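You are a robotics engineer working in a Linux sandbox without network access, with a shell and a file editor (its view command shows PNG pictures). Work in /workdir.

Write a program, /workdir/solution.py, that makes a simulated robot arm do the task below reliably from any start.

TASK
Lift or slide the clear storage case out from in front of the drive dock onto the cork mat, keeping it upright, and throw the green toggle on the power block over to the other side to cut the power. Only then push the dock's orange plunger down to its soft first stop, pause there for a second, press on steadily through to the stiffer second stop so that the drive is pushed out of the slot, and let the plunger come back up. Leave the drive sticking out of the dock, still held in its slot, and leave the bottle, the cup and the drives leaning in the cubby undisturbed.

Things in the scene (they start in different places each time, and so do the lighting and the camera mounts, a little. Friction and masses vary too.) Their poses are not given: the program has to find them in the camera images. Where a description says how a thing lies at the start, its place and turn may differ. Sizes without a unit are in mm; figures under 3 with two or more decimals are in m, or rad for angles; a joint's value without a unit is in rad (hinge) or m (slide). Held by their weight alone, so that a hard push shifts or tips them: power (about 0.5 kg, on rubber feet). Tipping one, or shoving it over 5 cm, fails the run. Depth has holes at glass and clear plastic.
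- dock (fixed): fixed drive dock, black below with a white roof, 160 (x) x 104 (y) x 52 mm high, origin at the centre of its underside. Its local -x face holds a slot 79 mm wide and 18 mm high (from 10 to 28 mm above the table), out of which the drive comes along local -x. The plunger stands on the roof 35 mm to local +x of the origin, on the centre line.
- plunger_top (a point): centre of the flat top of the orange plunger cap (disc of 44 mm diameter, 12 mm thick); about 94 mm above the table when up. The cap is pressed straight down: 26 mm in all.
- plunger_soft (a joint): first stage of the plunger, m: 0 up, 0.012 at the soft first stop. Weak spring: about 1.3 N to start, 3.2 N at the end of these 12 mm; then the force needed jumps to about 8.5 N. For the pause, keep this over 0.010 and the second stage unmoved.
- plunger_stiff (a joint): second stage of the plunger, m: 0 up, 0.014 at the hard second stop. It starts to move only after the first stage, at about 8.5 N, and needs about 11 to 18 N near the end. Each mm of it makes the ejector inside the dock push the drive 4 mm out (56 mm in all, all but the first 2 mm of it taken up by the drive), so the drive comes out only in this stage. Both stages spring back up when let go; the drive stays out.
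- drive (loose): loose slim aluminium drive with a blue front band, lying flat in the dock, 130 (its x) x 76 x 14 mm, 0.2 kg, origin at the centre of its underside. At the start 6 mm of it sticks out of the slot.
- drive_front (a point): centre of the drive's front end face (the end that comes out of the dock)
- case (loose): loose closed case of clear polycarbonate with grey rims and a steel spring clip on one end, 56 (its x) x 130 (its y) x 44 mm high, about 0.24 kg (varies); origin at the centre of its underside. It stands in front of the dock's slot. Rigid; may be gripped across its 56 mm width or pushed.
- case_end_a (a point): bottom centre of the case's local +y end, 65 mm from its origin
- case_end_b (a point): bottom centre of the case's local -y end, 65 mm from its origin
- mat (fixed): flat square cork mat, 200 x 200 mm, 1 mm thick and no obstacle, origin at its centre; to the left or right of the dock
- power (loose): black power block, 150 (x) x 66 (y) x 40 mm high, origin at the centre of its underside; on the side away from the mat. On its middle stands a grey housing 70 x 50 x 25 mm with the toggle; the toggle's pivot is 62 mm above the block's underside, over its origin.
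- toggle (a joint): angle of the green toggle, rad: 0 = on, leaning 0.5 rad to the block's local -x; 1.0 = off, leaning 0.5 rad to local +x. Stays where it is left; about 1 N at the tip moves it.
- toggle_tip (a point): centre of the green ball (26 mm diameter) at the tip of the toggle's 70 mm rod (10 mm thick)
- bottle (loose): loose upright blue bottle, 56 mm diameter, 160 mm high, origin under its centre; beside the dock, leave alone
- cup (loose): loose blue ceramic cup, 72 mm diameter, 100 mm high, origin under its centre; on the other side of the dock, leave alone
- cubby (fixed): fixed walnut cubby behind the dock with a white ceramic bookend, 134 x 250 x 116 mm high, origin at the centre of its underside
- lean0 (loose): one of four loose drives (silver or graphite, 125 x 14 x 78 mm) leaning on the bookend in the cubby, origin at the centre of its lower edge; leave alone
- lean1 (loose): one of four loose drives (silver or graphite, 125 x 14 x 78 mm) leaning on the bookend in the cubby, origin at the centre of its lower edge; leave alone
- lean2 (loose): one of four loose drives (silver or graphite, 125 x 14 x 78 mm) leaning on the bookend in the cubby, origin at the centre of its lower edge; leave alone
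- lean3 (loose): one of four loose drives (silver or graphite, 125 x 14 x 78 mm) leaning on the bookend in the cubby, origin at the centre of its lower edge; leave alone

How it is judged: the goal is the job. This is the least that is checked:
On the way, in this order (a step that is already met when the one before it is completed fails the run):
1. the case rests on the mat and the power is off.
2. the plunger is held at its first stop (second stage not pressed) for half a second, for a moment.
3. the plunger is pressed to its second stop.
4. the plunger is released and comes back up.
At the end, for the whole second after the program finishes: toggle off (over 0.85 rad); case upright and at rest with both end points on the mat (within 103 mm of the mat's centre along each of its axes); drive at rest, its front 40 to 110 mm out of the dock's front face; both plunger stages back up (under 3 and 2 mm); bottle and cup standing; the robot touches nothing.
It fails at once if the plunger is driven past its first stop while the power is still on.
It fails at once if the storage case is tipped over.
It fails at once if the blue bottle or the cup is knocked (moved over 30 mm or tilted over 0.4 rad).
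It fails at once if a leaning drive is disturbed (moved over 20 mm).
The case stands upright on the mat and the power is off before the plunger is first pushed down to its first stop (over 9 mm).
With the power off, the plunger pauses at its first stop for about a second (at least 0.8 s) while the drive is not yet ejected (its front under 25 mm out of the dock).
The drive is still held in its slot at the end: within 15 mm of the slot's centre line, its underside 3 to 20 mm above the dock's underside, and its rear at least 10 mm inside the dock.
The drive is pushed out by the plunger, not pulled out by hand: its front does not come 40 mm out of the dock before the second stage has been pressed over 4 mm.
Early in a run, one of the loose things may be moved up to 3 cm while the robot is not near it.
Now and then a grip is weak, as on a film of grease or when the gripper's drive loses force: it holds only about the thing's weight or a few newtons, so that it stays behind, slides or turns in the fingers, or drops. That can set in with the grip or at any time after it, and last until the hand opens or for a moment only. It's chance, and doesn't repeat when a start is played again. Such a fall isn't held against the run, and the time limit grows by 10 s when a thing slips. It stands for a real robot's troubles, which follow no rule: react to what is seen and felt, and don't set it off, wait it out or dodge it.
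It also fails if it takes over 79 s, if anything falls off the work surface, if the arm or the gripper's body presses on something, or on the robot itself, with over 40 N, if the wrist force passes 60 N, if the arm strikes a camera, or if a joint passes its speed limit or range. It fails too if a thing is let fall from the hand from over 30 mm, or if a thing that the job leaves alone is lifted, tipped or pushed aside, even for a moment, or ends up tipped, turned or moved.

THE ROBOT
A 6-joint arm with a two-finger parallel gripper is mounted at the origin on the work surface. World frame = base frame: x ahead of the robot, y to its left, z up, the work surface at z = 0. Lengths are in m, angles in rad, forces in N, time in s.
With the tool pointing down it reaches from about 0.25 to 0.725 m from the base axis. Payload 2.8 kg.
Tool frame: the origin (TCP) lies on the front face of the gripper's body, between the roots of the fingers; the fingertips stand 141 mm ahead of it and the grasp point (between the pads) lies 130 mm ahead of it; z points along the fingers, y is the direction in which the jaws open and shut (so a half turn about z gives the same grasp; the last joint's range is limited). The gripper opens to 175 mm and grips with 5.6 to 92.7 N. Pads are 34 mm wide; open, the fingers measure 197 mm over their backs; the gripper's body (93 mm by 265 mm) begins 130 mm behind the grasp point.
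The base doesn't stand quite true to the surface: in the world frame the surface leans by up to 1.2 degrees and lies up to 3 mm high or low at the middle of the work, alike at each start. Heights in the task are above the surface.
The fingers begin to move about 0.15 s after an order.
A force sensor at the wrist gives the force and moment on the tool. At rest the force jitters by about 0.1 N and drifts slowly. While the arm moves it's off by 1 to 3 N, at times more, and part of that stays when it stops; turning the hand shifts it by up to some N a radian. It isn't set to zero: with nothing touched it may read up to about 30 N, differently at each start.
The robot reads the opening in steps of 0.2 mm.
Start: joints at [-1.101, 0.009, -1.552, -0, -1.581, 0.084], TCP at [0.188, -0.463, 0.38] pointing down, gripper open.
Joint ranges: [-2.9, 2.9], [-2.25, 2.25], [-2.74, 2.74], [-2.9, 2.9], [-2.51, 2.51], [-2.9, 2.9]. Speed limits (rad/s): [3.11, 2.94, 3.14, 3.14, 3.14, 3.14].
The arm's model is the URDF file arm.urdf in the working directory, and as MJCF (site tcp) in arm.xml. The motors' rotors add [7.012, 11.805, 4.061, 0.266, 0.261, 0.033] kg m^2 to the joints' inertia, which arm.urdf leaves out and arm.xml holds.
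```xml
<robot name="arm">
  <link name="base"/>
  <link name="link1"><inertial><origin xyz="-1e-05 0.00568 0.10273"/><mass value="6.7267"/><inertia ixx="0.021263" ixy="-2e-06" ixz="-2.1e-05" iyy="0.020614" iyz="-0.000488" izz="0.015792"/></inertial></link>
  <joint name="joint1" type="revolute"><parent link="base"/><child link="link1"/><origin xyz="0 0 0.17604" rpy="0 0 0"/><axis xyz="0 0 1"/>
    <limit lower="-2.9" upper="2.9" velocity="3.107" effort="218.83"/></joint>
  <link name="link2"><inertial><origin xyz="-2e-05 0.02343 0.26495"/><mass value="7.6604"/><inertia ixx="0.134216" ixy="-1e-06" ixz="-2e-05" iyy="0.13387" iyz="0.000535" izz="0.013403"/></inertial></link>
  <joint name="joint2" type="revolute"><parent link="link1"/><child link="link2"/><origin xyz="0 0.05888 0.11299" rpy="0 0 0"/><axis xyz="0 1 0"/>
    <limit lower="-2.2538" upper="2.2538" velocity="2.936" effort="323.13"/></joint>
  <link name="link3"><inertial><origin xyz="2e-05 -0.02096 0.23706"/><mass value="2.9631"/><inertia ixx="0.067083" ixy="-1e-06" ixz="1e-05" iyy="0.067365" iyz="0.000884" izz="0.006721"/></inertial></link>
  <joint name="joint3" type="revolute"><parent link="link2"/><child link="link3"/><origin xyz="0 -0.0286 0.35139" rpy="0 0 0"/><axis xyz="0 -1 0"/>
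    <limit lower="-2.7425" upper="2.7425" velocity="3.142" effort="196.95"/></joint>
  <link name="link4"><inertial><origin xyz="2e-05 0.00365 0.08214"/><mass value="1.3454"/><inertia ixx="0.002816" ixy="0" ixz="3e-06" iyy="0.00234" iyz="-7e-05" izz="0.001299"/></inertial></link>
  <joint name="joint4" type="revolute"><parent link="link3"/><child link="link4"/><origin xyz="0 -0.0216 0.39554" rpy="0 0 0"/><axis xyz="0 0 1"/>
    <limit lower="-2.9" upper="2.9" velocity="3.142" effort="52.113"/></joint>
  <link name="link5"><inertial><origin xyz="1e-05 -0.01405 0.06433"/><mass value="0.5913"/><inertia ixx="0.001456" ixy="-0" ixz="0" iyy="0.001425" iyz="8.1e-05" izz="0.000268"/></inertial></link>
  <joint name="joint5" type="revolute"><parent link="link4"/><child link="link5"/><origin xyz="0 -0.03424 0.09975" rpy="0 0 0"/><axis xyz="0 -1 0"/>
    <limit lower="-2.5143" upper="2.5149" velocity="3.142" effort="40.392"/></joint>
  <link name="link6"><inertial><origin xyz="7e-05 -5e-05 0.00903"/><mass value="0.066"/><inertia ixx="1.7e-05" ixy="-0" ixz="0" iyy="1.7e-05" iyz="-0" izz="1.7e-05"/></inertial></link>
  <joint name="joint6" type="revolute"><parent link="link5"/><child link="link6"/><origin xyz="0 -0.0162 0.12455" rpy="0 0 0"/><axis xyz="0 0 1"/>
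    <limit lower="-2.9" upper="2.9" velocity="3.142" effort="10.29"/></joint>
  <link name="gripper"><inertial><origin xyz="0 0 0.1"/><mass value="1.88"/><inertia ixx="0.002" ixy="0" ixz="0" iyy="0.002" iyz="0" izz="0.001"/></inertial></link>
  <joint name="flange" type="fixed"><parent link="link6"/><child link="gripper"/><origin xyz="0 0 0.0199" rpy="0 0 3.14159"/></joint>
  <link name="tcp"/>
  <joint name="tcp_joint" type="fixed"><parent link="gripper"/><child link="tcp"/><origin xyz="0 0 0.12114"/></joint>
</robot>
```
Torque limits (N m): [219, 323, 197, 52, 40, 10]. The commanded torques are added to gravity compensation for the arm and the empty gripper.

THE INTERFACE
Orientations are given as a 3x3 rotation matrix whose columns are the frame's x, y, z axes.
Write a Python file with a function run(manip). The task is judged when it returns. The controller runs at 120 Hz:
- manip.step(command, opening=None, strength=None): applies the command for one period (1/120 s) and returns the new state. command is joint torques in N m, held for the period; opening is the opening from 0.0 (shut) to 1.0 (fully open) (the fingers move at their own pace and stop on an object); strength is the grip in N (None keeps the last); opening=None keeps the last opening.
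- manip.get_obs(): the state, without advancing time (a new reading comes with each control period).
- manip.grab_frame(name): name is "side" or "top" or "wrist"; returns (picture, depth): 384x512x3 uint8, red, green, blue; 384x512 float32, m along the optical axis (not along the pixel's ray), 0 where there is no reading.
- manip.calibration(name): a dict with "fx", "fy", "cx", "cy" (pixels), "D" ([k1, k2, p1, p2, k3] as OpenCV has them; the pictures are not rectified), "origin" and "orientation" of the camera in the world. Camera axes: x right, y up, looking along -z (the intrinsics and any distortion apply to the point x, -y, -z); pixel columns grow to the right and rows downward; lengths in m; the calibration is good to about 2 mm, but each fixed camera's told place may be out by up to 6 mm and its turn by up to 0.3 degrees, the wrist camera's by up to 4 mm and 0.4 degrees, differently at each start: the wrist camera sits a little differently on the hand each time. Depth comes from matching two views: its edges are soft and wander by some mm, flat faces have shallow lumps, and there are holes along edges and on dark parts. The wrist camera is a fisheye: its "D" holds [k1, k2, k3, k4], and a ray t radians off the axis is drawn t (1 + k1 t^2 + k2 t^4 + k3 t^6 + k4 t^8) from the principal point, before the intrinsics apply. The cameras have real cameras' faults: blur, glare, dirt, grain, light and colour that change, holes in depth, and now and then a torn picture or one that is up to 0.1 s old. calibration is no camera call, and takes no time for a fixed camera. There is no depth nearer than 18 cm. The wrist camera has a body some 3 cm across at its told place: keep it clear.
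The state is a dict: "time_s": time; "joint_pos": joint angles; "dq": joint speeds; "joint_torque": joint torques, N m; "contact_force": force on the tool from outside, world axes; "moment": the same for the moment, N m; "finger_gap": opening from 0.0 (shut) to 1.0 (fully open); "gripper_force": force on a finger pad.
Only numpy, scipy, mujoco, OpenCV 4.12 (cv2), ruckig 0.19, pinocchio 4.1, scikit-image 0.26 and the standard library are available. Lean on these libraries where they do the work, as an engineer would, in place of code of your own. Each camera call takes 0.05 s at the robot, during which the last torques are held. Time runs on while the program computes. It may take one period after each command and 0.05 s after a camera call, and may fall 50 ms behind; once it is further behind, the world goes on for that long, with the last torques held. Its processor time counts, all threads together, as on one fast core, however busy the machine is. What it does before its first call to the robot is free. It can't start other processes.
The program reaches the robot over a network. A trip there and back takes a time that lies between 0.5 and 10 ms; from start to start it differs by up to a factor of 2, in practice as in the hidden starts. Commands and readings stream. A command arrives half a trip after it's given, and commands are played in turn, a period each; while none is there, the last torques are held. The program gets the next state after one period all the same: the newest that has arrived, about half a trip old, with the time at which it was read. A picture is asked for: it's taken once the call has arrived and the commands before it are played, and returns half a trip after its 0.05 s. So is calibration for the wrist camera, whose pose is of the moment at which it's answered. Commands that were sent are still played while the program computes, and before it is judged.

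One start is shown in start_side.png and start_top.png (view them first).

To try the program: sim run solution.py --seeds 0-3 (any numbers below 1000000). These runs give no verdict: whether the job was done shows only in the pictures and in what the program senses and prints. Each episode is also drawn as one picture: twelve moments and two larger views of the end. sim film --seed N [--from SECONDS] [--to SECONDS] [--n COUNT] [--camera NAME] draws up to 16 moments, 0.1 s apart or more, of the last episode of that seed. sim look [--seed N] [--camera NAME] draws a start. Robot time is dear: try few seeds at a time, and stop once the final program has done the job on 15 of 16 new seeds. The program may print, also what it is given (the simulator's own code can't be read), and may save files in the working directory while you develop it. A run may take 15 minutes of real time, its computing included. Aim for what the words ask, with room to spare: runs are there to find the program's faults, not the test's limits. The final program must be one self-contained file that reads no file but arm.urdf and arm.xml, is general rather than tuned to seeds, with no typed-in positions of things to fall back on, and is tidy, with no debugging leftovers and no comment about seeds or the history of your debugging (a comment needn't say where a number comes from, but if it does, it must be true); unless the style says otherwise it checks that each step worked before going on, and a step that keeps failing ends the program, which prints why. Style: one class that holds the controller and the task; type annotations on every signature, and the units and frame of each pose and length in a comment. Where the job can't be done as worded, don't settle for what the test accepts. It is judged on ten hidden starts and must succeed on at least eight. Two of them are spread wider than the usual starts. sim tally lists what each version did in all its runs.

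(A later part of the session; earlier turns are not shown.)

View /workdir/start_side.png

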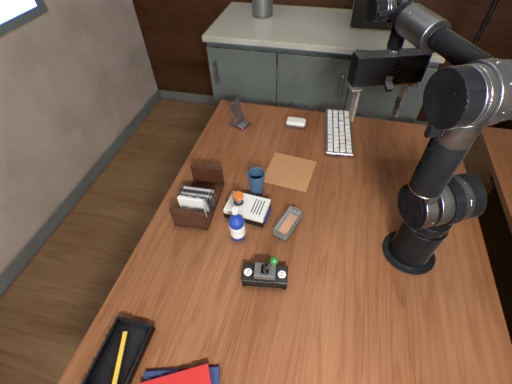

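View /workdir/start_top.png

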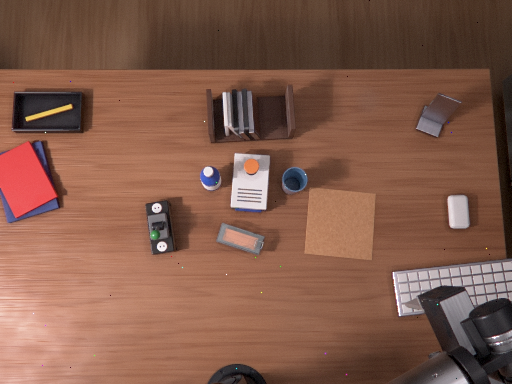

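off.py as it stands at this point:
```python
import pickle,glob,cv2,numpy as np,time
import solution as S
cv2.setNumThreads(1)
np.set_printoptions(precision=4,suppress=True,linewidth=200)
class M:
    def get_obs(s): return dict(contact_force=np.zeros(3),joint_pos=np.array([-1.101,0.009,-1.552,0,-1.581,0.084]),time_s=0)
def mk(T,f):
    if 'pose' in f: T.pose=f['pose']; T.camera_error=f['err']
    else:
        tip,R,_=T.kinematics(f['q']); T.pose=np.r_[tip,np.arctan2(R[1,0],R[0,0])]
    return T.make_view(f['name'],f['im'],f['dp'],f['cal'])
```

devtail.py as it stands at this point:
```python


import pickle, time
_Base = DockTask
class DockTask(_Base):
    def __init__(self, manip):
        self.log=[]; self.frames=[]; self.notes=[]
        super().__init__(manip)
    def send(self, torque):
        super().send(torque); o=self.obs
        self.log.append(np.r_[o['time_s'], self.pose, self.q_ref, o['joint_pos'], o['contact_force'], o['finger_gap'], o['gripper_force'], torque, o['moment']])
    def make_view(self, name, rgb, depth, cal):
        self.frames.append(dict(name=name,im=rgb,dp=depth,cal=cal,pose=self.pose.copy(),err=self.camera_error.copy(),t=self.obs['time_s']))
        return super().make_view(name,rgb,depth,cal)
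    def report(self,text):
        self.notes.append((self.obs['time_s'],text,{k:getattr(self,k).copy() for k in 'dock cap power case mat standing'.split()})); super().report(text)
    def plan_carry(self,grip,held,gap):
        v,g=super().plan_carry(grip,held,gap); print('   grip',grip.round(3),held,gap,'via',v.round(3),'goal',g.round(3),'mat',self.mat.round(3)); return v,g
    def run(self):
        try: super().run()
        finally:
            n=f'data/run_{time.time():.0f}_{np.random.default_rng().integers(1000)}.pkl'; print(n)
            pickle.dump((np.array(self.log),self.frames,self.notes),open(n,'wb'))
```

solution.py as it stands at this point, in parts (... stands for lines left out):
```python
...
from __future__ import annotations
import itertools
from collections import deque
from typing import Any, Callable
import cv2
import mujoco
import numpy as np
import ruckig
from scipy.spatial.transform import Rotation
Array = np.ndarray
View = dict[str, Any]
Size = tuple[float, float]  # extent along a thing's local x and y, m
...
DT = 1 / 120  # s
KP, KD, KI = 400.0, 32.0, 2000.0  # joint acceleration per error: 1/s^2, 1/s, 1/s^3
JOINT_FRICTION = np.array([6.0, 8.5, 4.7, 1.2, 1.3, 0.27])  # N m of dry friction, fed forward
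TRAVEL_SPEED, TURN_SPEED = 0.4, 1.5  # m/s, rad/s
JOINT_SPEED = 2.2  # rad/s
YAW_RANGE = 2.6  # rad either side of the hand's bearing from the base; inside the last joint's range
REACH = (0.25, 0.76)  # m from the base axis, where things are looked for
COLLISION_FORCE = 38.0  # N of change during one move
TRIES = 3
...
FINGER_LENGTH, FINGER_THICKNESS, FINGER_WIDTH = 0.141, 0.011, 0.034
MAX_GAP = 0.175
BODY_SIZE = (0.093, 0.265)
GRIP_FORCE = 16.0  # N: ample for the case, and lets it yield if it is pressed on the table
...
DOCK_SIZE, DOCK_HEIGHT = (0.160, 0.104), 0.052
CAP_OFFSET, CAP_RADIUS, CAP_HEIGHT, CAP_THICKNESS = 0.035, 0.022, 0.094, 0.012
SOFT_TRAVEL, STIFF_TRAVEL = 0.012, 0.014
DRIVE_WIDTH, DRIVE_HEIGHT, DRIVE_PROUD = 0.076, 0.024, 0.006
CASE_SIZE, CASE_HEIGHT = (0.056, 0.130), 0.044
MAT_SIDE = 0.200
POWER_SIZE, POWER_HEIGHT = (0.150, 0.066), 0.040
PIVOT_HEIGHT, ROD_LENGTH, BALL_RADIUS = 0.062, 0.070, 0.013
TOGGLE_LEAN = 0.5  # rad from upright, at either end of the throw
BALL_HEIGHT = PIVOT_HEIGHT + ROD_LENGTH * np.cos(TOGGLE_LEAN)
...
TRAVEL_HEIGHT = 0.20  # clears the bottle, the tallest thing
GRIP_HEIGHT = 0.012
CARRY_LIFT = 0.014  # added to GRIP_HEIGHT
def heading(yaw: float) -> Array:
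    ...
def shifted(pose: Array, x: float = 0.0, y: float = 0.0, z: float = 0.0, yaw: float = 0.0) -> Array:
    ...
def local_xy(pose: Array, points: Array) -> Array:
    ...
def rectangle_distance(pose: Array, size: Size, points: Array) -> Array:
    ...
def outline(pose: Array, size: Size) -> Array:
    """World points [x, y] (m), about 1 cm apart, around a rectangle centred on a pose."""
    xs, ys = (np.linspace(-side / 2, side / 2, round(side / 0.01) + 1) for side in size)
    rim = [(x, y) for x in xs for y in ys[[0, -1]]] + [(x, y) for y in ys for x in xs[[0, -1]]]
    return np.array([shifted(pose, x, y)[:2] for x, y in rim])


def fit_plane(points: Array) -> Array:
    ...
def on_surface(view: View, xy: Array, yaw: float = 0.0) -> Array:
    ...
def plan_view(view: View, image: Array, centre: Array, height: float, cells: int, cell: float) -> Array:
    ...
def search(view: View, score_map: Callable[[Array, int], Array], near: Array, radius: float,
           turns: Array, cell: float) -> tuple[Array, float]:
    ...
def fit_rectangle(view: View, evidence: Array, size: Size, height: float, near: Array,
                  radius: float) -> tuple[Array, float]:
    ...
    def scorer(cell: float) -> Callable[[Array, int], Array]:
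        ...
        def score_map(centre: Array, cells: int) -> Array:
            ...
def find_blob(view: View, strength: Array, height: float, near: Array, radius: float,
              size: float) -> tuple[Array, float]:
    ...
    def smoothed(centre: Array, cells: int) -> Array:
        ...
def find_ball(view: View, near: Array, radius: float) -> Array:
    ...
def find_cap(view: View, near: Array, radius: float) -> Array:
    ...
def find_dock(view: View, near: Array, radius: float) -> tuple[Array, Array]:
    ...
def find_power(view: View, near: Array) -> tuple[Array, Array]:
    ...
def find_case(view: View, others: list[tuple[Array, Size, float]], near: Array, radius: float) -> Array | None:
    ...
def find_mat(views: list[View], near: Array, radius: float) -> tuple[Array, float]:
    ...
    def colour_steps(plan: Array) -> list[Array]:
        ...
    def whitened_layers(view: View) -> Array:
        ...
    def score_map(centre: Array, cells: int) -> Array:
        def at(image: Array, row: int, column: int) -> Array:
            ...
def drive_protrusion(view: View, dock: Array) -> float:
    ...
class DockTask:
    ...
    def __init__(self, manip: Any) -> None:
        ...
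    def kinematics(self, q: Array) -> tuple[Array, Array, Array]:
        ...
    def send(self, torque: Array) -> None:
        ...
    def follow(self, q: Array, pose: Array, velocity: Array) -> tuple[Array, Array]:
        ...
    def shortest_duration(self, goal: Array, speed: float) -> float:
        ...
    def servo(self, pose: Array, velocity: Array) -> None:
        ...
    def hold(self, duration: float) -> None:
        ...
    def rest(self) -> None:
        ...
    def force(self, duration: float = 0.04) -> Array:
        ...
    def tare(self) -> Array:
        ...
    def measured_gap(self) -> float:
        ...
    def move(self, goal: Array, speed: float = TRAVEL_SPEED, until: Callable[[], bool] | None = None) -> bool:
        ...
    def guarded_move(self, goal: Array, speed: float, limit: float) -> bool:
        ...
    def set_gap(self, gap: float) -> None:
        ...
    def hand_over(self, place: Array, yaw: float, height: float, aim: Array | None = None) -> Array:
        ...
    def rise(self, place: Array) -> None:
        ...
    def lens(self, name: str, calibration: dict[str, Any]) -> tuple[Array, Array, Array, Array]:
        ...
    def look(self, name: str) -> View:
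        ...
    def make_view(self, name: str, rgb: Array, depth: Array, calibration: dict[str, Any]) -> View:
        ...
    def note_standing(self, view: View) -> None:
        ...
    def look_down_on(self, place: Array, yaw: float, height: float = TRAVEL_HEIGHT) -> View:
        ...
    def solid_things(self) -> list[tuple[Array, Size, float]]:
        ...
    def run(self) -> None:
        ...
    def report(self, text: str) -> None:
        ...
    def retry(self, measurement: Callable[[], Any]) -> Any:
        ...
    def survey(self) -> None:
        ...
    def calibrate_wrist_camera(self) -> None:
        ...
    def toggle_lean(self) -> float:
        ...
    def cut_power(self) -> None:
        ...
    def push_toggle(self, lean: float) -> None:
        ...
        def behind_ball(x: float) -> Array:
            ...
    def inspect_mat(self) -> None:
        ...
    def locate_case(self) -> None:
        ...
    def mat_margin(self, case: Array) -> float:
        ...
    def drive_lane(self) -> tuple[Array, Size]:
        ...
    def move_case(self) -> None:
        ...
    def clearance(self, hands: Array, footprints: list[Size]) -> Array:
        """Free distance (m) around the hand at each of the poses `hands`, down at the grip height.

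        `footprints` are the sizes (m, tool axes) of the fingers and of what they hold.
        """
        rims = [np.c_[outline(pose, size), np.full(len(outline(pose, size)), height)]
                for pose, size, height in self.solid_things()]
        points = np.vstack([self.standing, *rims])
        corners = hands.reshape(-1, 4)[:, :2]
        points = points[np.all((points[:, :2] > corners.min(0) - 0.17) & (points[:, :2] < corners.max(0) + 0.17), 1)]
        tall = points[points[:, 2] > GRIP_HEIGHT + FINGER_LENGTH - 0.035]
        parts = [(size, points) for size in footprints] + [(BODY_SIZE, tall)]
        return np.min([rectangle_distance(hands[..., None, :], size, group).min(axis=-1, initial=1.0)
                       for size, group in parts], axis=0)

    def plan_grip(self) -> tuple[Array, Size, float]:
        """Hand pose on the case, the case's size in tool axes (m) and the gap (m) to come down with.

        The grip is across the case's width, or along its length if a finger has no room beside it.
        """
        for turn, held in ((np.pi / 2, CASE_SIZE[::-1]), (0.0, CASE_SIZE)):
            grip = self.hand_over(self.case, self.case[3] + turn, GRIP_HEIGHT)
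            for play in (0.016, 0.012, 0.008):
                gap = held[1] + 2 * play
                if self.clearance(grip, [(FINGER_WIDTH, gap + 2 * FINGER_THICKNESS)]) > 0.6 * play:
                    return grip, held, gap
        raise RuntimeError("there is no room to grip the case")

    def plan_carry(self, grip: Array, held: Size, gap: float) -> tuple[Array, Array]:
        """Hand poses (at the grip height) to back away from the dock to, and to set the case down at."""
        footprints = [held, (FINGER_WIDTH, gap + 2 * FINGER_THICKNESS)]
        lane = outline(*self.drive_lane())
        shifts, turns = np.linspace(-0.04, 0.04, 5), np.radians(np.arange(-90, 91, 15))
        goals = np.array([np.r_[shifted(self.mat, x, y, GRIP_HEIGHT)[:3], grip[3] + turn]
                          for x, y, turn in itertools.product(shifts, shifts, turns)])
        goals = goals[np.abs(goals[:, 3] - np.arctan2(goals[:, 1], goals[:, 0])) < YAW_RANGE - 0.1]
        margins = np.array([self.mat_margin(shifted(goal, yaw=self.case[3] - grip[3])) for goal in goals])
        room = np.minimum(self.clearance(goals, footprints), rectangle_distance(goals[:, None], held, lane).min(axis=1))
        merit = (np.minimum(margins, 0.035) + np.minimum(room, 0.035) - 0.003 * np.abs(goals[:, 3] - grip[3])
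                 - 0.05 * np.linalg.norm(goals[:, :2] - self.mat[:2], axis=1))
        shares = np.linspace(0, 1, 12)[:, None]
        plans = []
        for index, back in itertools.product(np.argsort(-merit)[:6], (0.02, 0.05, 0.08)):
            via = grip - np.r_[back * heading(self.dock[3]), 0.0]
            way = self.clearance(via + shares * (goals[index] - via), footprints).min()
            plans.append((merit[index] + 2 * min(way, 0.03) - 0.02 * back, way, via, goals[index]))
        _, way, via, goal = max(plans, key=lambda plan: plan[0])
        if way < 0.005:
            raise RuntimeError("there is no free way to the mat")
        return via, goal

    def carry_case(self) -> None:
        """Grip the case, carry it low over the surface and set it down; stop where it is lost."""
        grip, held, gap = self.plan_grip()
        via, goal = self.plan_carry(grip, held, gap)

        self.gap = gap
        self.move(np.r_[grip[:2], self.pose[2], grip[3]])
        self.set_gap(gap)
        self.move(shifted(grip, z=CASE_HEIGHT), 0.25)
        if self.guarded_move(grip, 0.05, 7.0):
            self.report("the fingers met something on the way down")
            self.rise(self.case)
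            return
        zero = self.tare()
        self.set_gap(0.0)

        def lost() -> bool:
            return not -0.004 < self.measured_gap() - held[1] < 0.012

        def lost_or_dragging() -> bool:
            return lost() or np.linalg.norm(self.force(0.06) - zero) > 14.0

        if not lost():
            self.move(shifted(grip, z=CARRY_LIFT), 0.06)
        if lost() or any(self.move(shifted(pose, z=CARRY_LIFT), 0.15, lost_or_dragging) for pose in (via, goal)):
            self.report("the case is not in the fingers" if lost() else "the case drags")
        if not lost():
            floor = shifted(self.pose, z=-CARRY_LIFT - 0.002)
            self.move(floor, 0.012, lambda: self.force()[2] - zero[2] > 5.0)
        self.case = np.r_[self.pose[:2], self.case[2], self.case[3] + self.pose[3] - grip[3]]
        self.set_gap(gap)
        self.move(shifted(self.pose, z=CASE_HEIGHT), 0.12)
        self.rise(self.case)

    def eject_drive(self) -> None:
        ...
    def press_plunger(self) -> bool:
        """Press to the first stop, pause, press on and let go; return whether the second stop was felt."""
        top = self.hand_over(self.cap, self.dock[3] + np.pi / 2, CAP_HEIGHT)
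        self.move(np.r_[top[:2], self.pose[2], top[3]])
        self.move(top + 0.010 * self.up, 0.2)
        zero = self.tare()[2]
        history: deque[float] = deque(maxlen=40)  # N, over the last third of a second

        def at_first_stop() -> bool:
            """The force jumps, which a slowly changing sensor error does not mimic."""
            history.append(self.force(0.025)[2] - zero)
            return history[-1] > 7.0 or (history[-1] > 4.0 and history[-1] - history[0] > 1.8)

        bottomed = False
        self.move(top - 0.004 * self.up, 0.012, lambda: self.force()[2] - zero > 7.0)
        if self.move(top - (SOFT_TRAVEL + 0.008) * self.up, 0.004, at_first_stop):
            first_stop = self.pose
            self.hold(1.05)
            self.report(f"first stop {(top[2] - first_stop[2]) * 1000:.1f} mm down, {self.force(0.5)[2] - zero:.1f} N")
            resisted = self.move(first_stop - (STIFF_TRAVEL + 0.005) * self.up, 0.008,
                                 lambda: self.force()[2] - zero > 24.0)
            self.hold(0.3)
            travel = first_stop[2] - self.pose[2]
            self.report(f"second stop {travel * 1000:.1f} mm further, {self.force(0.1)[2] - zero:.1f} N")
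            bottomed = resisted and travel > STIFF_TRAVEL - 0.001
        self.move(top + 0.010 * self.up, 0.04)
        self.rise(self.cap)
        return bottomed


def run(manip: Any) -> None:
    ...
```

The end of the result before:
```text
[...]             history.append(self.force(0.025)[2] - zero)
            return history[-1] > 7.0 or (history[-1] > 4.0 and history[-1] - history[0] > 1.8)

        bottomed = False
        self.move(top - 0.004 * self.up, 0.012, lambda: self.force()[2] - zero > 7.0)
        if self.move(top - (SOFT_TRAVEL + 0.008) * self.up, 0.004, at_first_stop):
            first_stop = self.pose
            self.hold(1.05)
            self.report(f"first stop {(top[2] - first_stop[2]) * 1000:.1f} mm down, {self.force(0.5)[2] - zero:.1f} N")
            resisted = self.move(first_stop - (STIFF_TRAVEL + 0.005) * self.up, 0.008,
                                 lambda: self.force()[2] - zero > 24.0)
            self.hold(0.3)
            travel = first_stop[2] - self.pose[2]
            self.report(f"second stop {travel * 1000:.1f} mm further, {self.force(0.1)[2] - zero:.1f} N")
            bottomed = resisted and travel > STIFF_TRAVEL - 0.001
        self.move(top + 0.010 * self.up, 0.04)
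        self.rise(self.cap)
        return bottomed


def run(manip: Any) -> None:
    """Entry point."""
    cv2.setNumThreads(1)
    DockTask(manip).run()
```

```bash
cd /workdir; python - <<'EOF'
s=open('solution.py').read()
def rep(a,b):
    global s
    assert s.count(a)==1,a
    s=s.replace(a,b)
rep('''            floor = shifted(self.pose, z=-CARRY_LIFT - 0.002)
            self.move(floor, 0.012, lambda: self.force()[2] - zero[2] > 5.0)
''','''            self.guarded_move(shifted(self.pose, z=-CARRY_LIFT - 0.002), 0.012, 6.0)
''')
rep('''        via, goal = self.plan_carry(grip, held, gap)

''','''        via, goal = self.plan_carry(grip, held, gap)
''')
rep("along its length if a finger has no room beside it.","along its length if the hand has no room for that.")
open('solution.py','w').write(s)
EOF
sim run solution.py --seeds 1000-1003; sim run solution.py --seeds 1004-1007
```

```text
seed 1000: ran (46.15 s, 0.23 s of it while the program computed)
  peaks (forces smoothed over 0.04 s; joint_speed as a share of its limit): {'wrist_N': 27.35, 'joint_speed': 0.49}
  printed:
      5.9 s  wrist camera corrected by [ 1.3 -0.4] mm
     16.2 s  toggle pushed from 0.04 to 1.01 rad
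     20.3 s  fetching the case
     32.2 s  case 35 mm inside the mat, 264 mm clear of the drive
     39.4 s  first stop 12.2 mm down, 5.7 N
     41.7 s  second stop 15.5 mm further, 27.2 N
     44.5 s  drive 60 mm out, cap 94 mm high
     44.5 s  done
seed 1001: ran (43.58 s, 0.33 s of it while the program computed)
  peaks (forces smoothed over 0.04 s; joint_speed as a share of its limit): {'wrist_N': 26.87, 'joint_speed': 0.49}
  printed:
      6.1 s  wrist camera corrected by [-3.  -3.1] mm
     15.6 s  toggle pushed from 0.09 to 0.99 rad
     19.3 s  fetching the case
     30.4 s  case 38 mm inside the mat, 120 mm clear of the drive
     36.8 s  first stop 10.5 mm down, 5.6 N
     39.2 s  second stop 15.6 mm further, 26.6 N
     41.9 s  drive 61 mm out, cap 94 mm high
     41.9 s  done
seed 1002: ran (45.9 s, 0.27 s of it while the program computed)
  peaks (forces smoothed over 0.04 s; joint_speed as a share of its limit): {'wrist_N': 27.2, 'joint_speed': 0.49}
  printed:
      5.9 s  wrist camera corrected by [-1.7 -0.1] mm
     15.6 s  toggle pushed from 0.06 to 1.02 rad
     19.8 s  fetching the case
     31.5 s  case 35 mm inside the mat, 172 mm clear of the drive
     39.1 s  first stop 13.8 mm down, 5.8 N
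     41.4 s  second stop 15.6 mm further, 27.2 N
     44.2 s  drive 62 mm out, cap 94 mm high
     44.2 s  done
seed 1003: ran (47.73 s, 0.43 s of it while the program computed)
  peaks (forces smoothed over 0.04 s; joint_speed as a share of its limit): {'wrist_N': 27.86, 'joint_speed': 0.53}
  printed:
      6.0 s  wrist camera corrected by [-1.8 -0.1] mm
     17.4 s  toggle pushed from 0.15 to 0.96 rad
     21.4 s  fetching the case
     34.2 s  case 34 mm inside the mat, 261 mm clear of the drive
     41.0 s  first stop 10.5 mm down, 5.8 N
     43.3 s  second stop 15.6 mm further, 27.3 N
     46.0 s  drive 60 mm out, cap 94 mm high
     46.0 s  done
seed 1000 drawn, picture: /workdir/pics/film_16_1000.png
seed 1001 drawn, picture: /workdir/pics/film_16_1001.png
seed 1002 drawn, picture: /workdir/pics/film_16_1002.png
seed 1003 drawn, picture: /workdir/pics/film_16_1003.png
4 run
seed 1004: ran (46.09 s, 0.4 s of it while the program computed)
  peaks (forces smoothed over 0.04 s; joint_speed as a share of its limit): {'wrist_N': 27.27, 'joint_speed': 0.49}
  printed:
      5.9 s  wrist camera corrected by [-2.2 -1. ] mm
     15.7 s  toggle pushed from 0.13 to 1.01 rad
     19.6 s  fetching the case
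     31.1 s  case 35 mm inside the mat, 60 mm clear of the drive
     39.2 s  first stop 17.0 mm down, 5.7 N
     41.5 s  second stop 15.5 mm further, 26.5 N
     44.4 s  drive 62 mm out, cap 93 mm high
     44.4 s  done
seed 1005: ran (45.21 s, 0.42 s of it while the program computed)
  peaks (forces smoothed over 0.04 s; joint_speed as a share of its limit): {'wrist_N': 27.1, 'joint_speed': 0.49}
  printed:
      6.2 s  wrist camera corrected by [ 3.9 -0.4] mm
     15.4 s  toggle pushed from 0.13 to 1.01 rad
     19.1 s  fetching the case
     30.7 s  case 34 mm inside the mat, 160 mm clear of the drive
     38.3 s  first stop 14.4 mm down, 5.9 N
     40.7 s  second stop 15.6 mm further, 26.8 N
     43.5 s  drive 61 mm out, cap 94 mm high
     43.5 s  done
seed 1006: ran (44.63 s, 0.3 s of it while the program computed)
  peaks (forces smoothed over 0.04 s; joint_speed as a share of its limit): {'wrist_N': 27.96, 'joint_speed': 0.49}
  printed:
      5.9 s  wrist camera corrected by [3.6 1.6] mm
     15.3 s  toggle pushed from 0.12 to 0.99 rad
     19.3 s  fetching the case
     31.1 s  case 37 mm inside the mat, 146 mm clear of the drive
     37.9 s  first stop 11.0 mm down, 5.5 N
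     40.2 s  second stop 15.6 mm further, 27.5 N
     42.9 s  drive 60 mm out, cap 93 mm high
     42.9 s  done
seed 1007: ran (45.3 s, 0.3 s of it while the program computed)
  peaks (forces smoothed over 0.04 s; joint_speed as a share of its limit): {'wrist_N': 27.85, 'joint_speed': 0.49}
  printed:
      6.1 s  wrist camera corrected by [3.6 1.7] mm
     15.9 s  toggle pushed from 0.10 to 0.99 rad
     19.8 s  fetching the case
     31.3 s  case 38 mm inside the mat, 160 mm clear of the drive
     38.5 s  first stop 13.3 mm down, 5.6 N
     40.8 s  second stop 15.6 mm further, 27.8 N
     43.6 s  drive 59 mm out, cap 94 mm high
     43.6 s  done
seed 1004 drawn, picture: /workdir/pics/film_20_1004.png
seed 1005 drawn, picture: /workdir/pics/film_20_1005.png
seed 1006 drawn, picture: /workdir/pics/film_20_1006.png
seed 1007 drawn, picture: /workdir/pics/film_20_1007.png
4 run
```

```bash
cd /workdir; cat > ends.py <<'EOF'
import cv2,numpy as np,glob,sys
o=[]
for s in sys.argv[1:]:
    im=cv2.imread(sorted(glob.glob(f'pics/film_*_{s}.png'))[-1]); 
    x=np.hstack([im[675:1125,:600][:380,60:600], im[675:1125,600:][40:420,60:520]]); cv2.putText(x,s,(5,370),0,1,(0,255,255),2); o.append(x)
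cv2.imwrite('m.png',np.vstack([np.hstack(o[k:k+2]) for k in range(0,len(o),2)]))
EOF
python ends.py $(seq 1000 1007)
```

View /workdir/m.png

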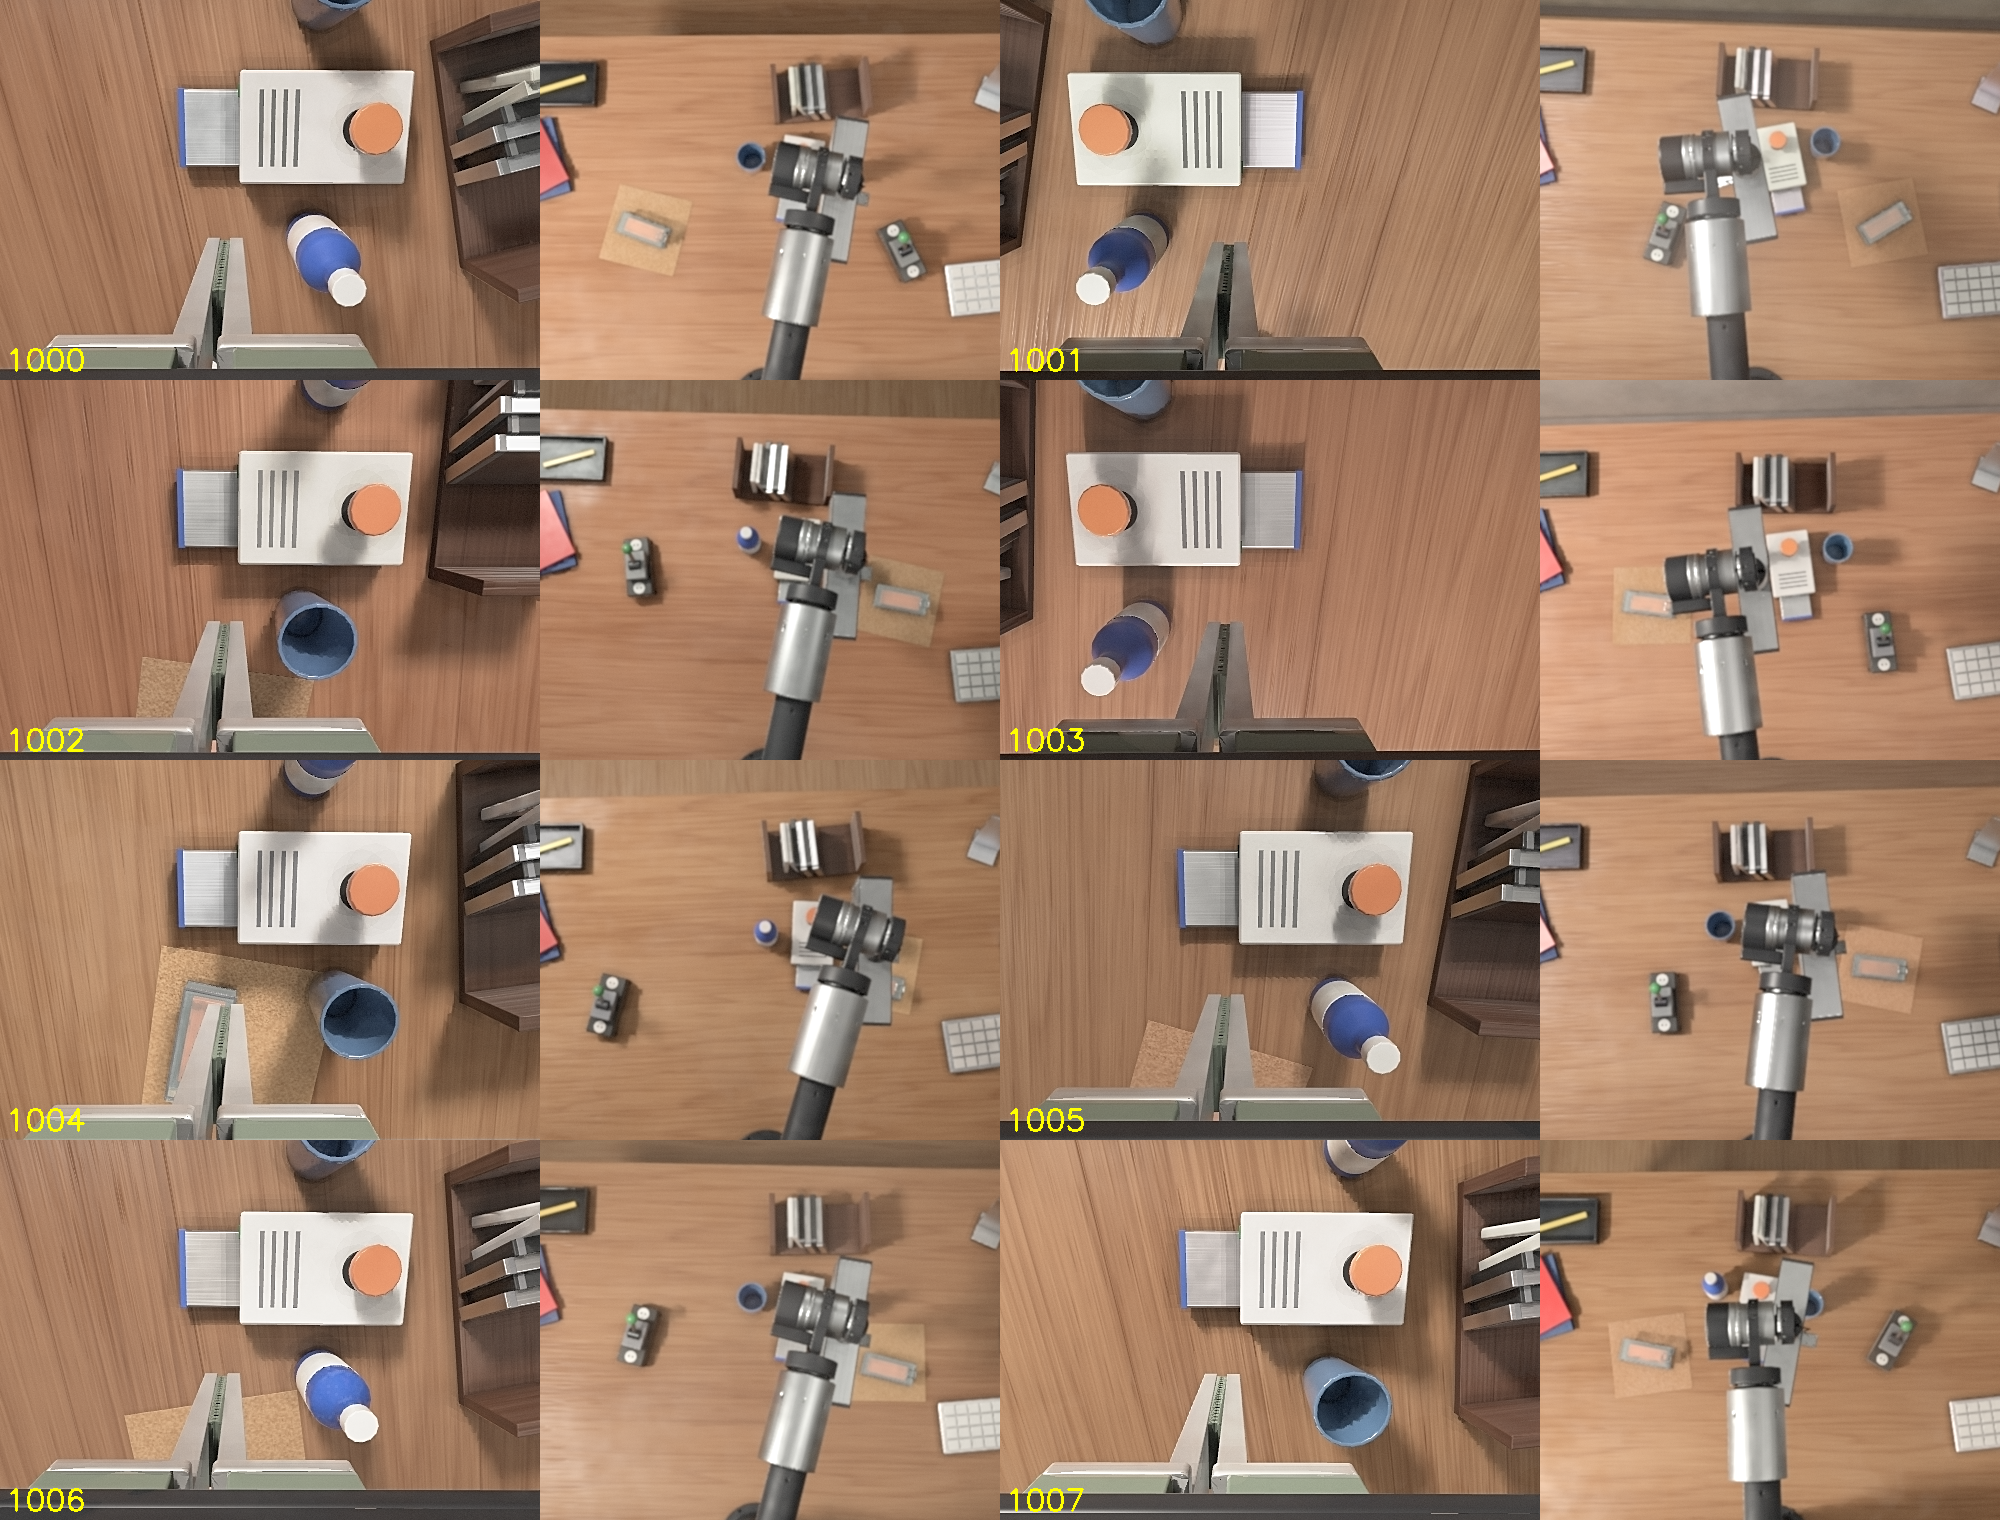

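```bash
cd /workdir; sed -i 's/(SOFT_TRAVEL + 0.008) \* self.up/(SOFT_TRAVEL + 0.012) * self.up/; s/top - 0.004 \* self.up, 0.012/top - 0.003 * self.up, 0.012/; s/self.move(top + 0.010 \* self.up/self.move(top + 0.012 * self.up/' solution.py
cat > t5.py <<'EOF'
from off import *
import collections
r=np.random.default_rng(1); U=r.uniform; res=collections.Counter()
def disc(p,rad,h): 
    a=np.linspace(0,6.28,24); return np.c_[p[0]+rad*np.cos(a),p[1]+rad*np.sin(a),np.full(24,h)]
class K(S.DockTask):
    def move(s,goal,speed=.4,until=None):
        s.shortest_duration(goal,speed); a=s.pose
        for u in np.linspace(0,1,25): s.q_ref,_=s.follow(s.q_ref,a+u*(goal-a),np.zeros(4))
        s.pose=goal; return False
    def look(s,n): return None
for i in range(400):
    T=K(M()); T.camera_offset=np.array([.082,-.005])
    T.dock=np.array([U(.55,.66),U(-.2,.2),0,U(-.45,.45)]); T.cap=S.shifted(T.dock,.035)
    T.case=S.shifted(T.dock,U(-.185,-.13),U(-.045,.045),yaw=U(-.55,.55))
    sb,sm=r.choice([-1,1],2); b=S.shifted(T.dock,U(-.06,.05),sb*U(.10,.14)); c=S.shifted(T.dock,U(-.05,.05),-sb*U(.10,.14))
    T.mat=np.array([U(.40,.57),sm*U(.25,.37),0,U(-.4,.4)]); T.power=np.array([U(.35,.57),-sm*U(.25,.56),0,U(-1,1)])
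    T.standing=np.vstack([disc(b,.033,.10),disc(b,.028,.125),disc(b,.02,.16),disc(c,.041,.1),disc(T.cap,.026,.094)])
    oc=S.outline(T.case,S.CASE_SIZE)
    if min(S.rectangle_distance(p,s,oc).min() for p,s,_ in T.solid_things())<.008 or S.rectangle_distance(T.case,S.CASE_SIZE,T.standing).min()<.015 or np.hypot(*T.cap[:2])>.725 or np.hypot(*T.power[:2])>.72 or S.rectangle_distance(T.mat,(.2,.2),np.array([b,c,T.dock])).min()<0: continue
    st='twin'
    try:
        f=T.hand_over(T.cap,T.dock[3]+np.pi/2,.2); T.move(f); T.move(S.shifted(f,yaw=-np.pi*np.sign(f[3]-np.arctan2(f[1],f[0]))))
        st='power'; T.look_down_on(T.power,T.power[3]+np.pi/2); T.move(np.r_[S.shifted(T.power,-.07,z=.1)[:3],T.pose[3]])
        st='mat'; T.look_down_on(T.mat,T.case[3]+np.pi/2,.26); T.look_down_on(T.case,T.case[3]+np.pi/2)
        st='grip'; g,h,gap=T.plan_grip(); via,goal=T.plan_carry(g,h,gap)
        st='carry'; T.move(g); T.move(via); T.move(goal)
        T.case=np.r_[goal[:2],0,T.case[3]+goal[3]-g[3]]
        ok=T.mat_margin(T.case)>.015 and S.rectangle_distance(*T.drive_lane(),S.outline(T.case,S.CASE_SIZE)).min()>.012
        st='after'; T.rise(T.case); T.look_down_on(T.case,T.case[3]+np.pi/2); T.move(T.hand_over(T.cap,T.dock[3]+np.pi/2,.2)); T.look_down_on(S.shifted(T.dock,-.08),T.dock[3]+np.pi/2)
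        res['ok' if ok else 'poor place', 'across' if h[1]<.1 else 'along']+=1
    except RuntimeError as e: res[st,str(e)]+=1; print(st,e,S.local_xy(T.dock,T.case).round(3),round(T.case[3]-T.dock[3],2),'bottle',S.local_xy(T.dock,b).round(3),'mat',S.local_xy(T.dock,T.mat).round(3))
print(res)
EOF
OMP_NUM_THREADS=1 python t5.py
```

```text
grip there is no free way to the mat [-0.174 -0.038] 0.39 bottle [0.036 0.119] mat [0.001 0.477]
grip there is no free way to the mat [-0.166  0.004] -0.33 bottle [-0.033  0.11 ] mat [-0.034  0.302]
grip there is no free way to the mat [-0.177  0.02 ] -0.25 bottle [-0.055 -0.107] mat [-0.18  -0.225]
grip there is no free way to the mat [-0.182 -0.01 ] 0.07 bottle [-0.032  0.116] mat [-0.068  0.309]
grip there is no free way to the mat [-0.15  -0.041] -0.47 bottle [-0.03  -0.123] mat [ 0.02  -0.312]
grip there is no free way to the mat [-0.172 -0.001] 0.02 bottle [-0.    -0.109] mat [ 0.084 -0.353]
grip there is no free way to the mat [-0.154 -0.007] 0.46 bottle [-0.036  0.107] mat [0.001 0.443]
grip there is no free way to the mat [-0.167  0.017] 0.04 bottle [0.021 0.116] mat [0.023 0.338]
grip there is no free way to the mat [-0.157 -0.033] 0.03 bottle [-0.005  0.108] mat [0.052 0.481]
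grip there is no free way to the mat [-0.156 -0.005] 0.09 bottle [-0.036  0.12 ] mat [-0.064  0.49 ]
grip there is no free way to the mat [-0.153  0.035] 0.0 bottle [ 0.043 -0.138] mat [-0.096 -0.145]
grip there is no free way to the mat [-0.16   0.027] 0.17 bottle [-0.007 -0.107] mat [-0.062 -0.235]
grip there is no free way to the mat [-0.17   0.035] 0.47 bottle [-0.011 -0.117] mat [-0.023 -0.358]
grip there is no free way to the mat [-0.159 -0.014] -0.42 bottle [-0.054 -0.139] mat [-0.103 -0.455]
grip there is no free way to the mat [-0.142  0.02 ] -0.22 bottle [0.021 0.133] mat [ 0.033 -0.413]
grip there is no free way to the mat [-0.162 -0.002] 0.31 bottle [-0.033  0.105] mat [0.075 0.499]
grip there is no free way to the mat [-0.157  0.036] 0.07 bottle [-0.005 -0.112] mat [-0.062 -0.406]
grip there is no free way to the mat [-0.151 -0.022] -0.2 bottle [-0.032  0.129] mat [-0.113  0.221]
grip there is no free way to the mat [-0.145  0.032] -0.26 bottle [-0.049  0.112] mat [0.064 0.198]
grip there is no free way to the mat [-0.155 -0.031] 0.08 bottle [-0.    0.14] mat [0.135 0.496]
grip there is no free way to the mat [-0.183  0.005] 0.52 bottle [-0.059 -0.108] mat [-0.009 -0.304]
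grip there is no free way to the mat [-0.141  0.041] 0.25 bottle [0.044 0.11 ] mat [-0.064 -0.442]
grip there is no free way to the mat [-0.144 -0.043] 0.39 bottle [-0.025  0.108] mat [-0.121  0.284]
grip there is no free way to the mat [-0.13   0.036] -0.23 bottle [ 0.025 -0.14 ] mat [ 0.067 -0.32 ]
grip there is no free way to the mat [-0.145  0.038] -0.24 bottle [-0.     0.115] mat [0.048 0.298]
grip there is no free way to the mat [-0.182 -0.04 ] 0.54 bottle [-0.049 -0.126] mat [0.017 0.26 ]
grip there is no free way to the mat [-0.143 -0.032] 0.08 bottle [-0.018  0.107] mat [-0.053  0.503]
grip there is no room to grip the case [-0.134  0.01 ] -0.26 bottle [-0.028  0.109] mat [-0.054 -0.393]
grip there is no room to grip the case [-0.137 -0.017] -0.15 bottle [-0.053  0.124] mat [-0.159 -0.416]
grip there is no free way to the mat [-0.174 -0.005] -0.11 bottle [-0.055  0.126] mat [-0.085  0.363]
grip there is no free way to the mat [-0.145 -0.031] 0.33 bottle [-0.039  0.13 ] mat [-0.108  0.279]
grip there is no free way to the mat [-0.149 -0.044] 0.01 bottle [-0.028  0.139] mat [-0.074  0.408]
grip there is no free way to the mat [-0.138  0.04 ] 0.09 bottle [-0.032  0.128] mat [0.055 0.396]
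grip there is no free way to the mat [-0.15   0.025] 0.33 bottle [-0.027 -0.116] mat [0.077 0.351]
grip there is no free way to the mat [-0.148  0.005] -0.25 bottle [-0.042 -0.135] mat [-0.016 -0.371]
grip there is no free way to the mat [-0.157 -0.045] 0.52 bottle [-0.053  0.114] mat [0.021 0.267]
grip there is no free way to the mat [-0.161  0.006] -0.14 bottle [0.003 0.129] mat [-0.011  0.32 ]
grip there is no free way to the mat [-0.139  0.027] 0.02 bottle [-0.034  0.121] mat [0.031 0.215]
grip there is no free way to the mat [-0.142  0.017] 0.15 bottle [-0.037 -0.105] mat [-0.097 -0.229]
grip there is no free way to the mat [-0.141 -0.039] -0.29 bottle [ 0.04  -0.138] mat [ 0.125 -0.47 ]
grip there is no room to grip the case [-0.137 -0.036] 0.2 bottle [-0.043 -0.136] mat [-0.161 -0.342]
grip there is no free way to the mat [-0.13  -0.042] -0.07 bottle [0.023 0.118] mat [ 0.013 -0.36 ]
grip there is no free way to the mat [-0.174  0.001] 0.27 bottle [-0.023 -0.1  ] mat [ 0.052 -0.401]
grip there is no free way to the mat [-0.146 -0.042] 0.12 bottle [-0.037  0.102] mat [-0.072  0.21 ]
grip there is no free way to the mat [-0.156 -0.039] -0.07 bottle [-0.055  0.112] mat [-0.089  0.469]
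grip there is no free way to the mat [-0.169  0.012] 0.1 bottle [ 0.035 -0.11 ] mat [0.097 0.251]
grip there is no free way to the mat [-0.174 -0.027] 0.06 bottle [-0.047  0.125] mat [-0.073  0.387]
grip there is no free way to the mat [-0.174 -0.041] 0.16 bottle [0.044 0.127] mat [0.046 0.343]
Counter({('ok', 'across'): 189, ('grip', 'there is no free way to the mat'): 45, ('ok', 'along'): 35, ('grip', 'there is no room to grip the case'): 3, ('poor place', 'along'): 1})
```

```bash
cd /workdir; python - <<'EOF'
s=open('solution.py').read()
def rep(a,b):
    global s
    assert s.count(a)==1,a
    s=s.replace(a,b)
def between(a,b,new):
    global s
    i=s.index(a); j=s.index(b,i); s=s[:i]+new+s[j:]
between("    def plan_carry(","    def carry_case(",'''    def plan_carry(self, grip: Array, held: Size, gap: float) -> list[Array]:
        """Hand poses (at the grip height) that lead from the grip to a good place on the mat.

        The hand backs away from the dock, then goes to the mat straight or round a corner in front of it.
        """
        footprints = [held, (FINGER_WIDTH, gap + 2 * FINGER_THICKNESS)]
        lane = outline(*self.drive_lane())
        shifts, turns = np.linspace(-0.04, 0.04, 5), np.radians(np.arange(-90, 91, 15))
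        goals = np.array([np.r_[shifted(self.mat, x, y, GRIP_HEIGHT)[:3], grip[3] + turn]
                          for x, y, turn in itertools.product(shifts, shifts, turns)])
        goals = goals[np.abs(goals[:, 3] - np.arctan2(goals[:, 1], goals[:, 0])) < YAW_RANGE - 0.1]
        margins = np.array([self.mat_margin(shifted(goal, yaw=self.case[3] - grip[3])) for goal in goals])
        room = np.minimum(self.clearance(goals, footprints), rectangle_distance(goals[:, None], held, lane).min(axis=1))
        merit = (np.minimum(margins, 0.035) + np.minimum(room, 0.035) - 0.003 * np.abs(goals[:, 3] - grip[3])
                 - 0.05 * np.linalg.norm(goals[:, :2] - self.mat[:2], axis=1))

        inward = np.r_[heading(self.dock[3]), 0.0]
        shares = np.linspace(0, 1, 14)[:, None]
        plans = []
        for index in np.argsort(-merit)[:10]:
            goal = goals[index]
            for back, cornering in itertools.product((0.02, 0.05, 0.08, 0.11), (False, True)):
                via = grip - back * inward
                route = [via, goal + ((via - goal) @ inward) * inward, goal] if cornering else [via, goal]
                swept = np.vstack([a + shares * (b - a) for a, b in itertools.pairwise(route)])
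                if np.hypot(swept[:, 0], swept[:, 1]).min() > REACH[0] + 0.02:
                    way = self.clearance(swept, footprints).min()
                    if way > 0.005:
                        plans.append((merit[index] + 2 * min(way, 0.03) - 0.02 * back - 0.002 * cornering, route))
                    if way > 0.03:
                        return max(plans, key=lambda plan: plan[0])[1]
        if not plans:
            raise RuntimeError("there is no free way to the mat")
        return max(plans, key=lambda plan: plan[0])[1]

''')
rep("via, goal = self.plan_carry(grip, held, gap)","route = self.plan_carry(grip, held, gap)")
rep("for pose in (via, goal)):","for pose in route):")
between("        rims = [np.c_[outline","        corners = hands",'''        rims = [np.insert(outline(pose, size), 2, height, axis=1) for pose, size, height in self.solid_things()]
        points = np.vstack([self.standing, *rims])
''')
rep('''    rim = [(x, y) for x in xs for y in ys[[0, -1]]] + [(x, y) for y in ys for x in xs[[0, -1]]]
    return np.array([shifted(pose, x, y)[:2] for x, y in rim])
''','''    rim = np.array([*itertools.product(xs, ys[[0, -1]]), *itertools.product(xs[[0, -1]], ys)])
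    return pose[:2] + rim @ [heading(pose[3])[:2], heading(pose[3] + np.pi / 2)[:2]]
''')
open('solution.py','w').write(s)
t=open('t5.py').read()
t=t.replace("via,goal=T.plan_carry(g,h,gap)","t0=time.time(); route=T.plan_carry(g,h,gap); goal=route[-1]; tt.append(time.time()-t0)").replace("T.move(via); T.move(goal)","[T.move(p) for p in route]").replace("else 'along']","else 'along',len(route)]").replace("r=np.random","tt=[]; r=np.random").replace("print(res)","print(res,max(tt))").replace("range(400)","range(800)")
open('t5.py','w').write(t)
t=open('devtail.py').read()
t=t.replace("v,g=super().plan_carry(grip,held,gap); print('   grip',grip.round(3),held,gap,'via',v.round(3),'goal',g.round(3),'mat',self.mat.round(3)); return v,g","r=super().plan_carry(grip,held,gap); print(grip.round(3),np.round(r,3)); return r")
open('devtail.py','w').write(t)
EOF
OMP_NUM_THREADS=1 python t5.py
```

```text
grip there is no free way to the mat [-0.174 -0.038] 0.39 bottle [0.036 0.119] mat [0.001 0.477]
grip there is no free way to the mat [-0.145  0.032] -0.26 bottle [-0.049  0.112] mat [0.064 0.198]
grip there is no free way to the mat [-0.155 -0.031] 0.08 bottle [-0.    0.14] mat [0.135 0.496]
grip there is no free way to the mat [-0.141  0.041] 0.25 bottle [0.044 0.11 ] mat [-0.064 -0.442]
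grip there is no room to grip the case [-0.134  0.01 ] -0.26 bottle [-0.028  0.109] mat [-0.054 -0.393]
grip there is no room to grip the case [-0.137 -0.017] -0.15 bottle [-0.053  0.124] mat [-0.159 -0.416]
grip there is no free way to the mat [-0.141 -0.039] -0.29 bottle [ 0.04  -0.138] mat [ 0.125 -0.47 ]
grip there is no room to grip the case [-0.137 -0.036] 0.2 bottle [-0.043 -0.136] mat [-0.161 -0.342]
grip there is no free way to the mat [-0.179  0.011] 0.41 bottle [-0.039 -0.106] mat [ 0.105 -0.482]
grip there is no room to grip the case [-0.137 -0.017] -0.11 bottle [-0.057  0.115] mat [-0.219  0.415]
Counter({('ok', 'across', 3): 244, ('ok', 'across', 2): 199, ('ok', 'along', 2): 49, ('ok', 'along', 3): 37, ('grip', 'there is no free way to the mat'): 6, ('grip', 'there is no room to grip the case'): 4, ('poor place', 'along', 2): 1}) 0.21268033981323242
```

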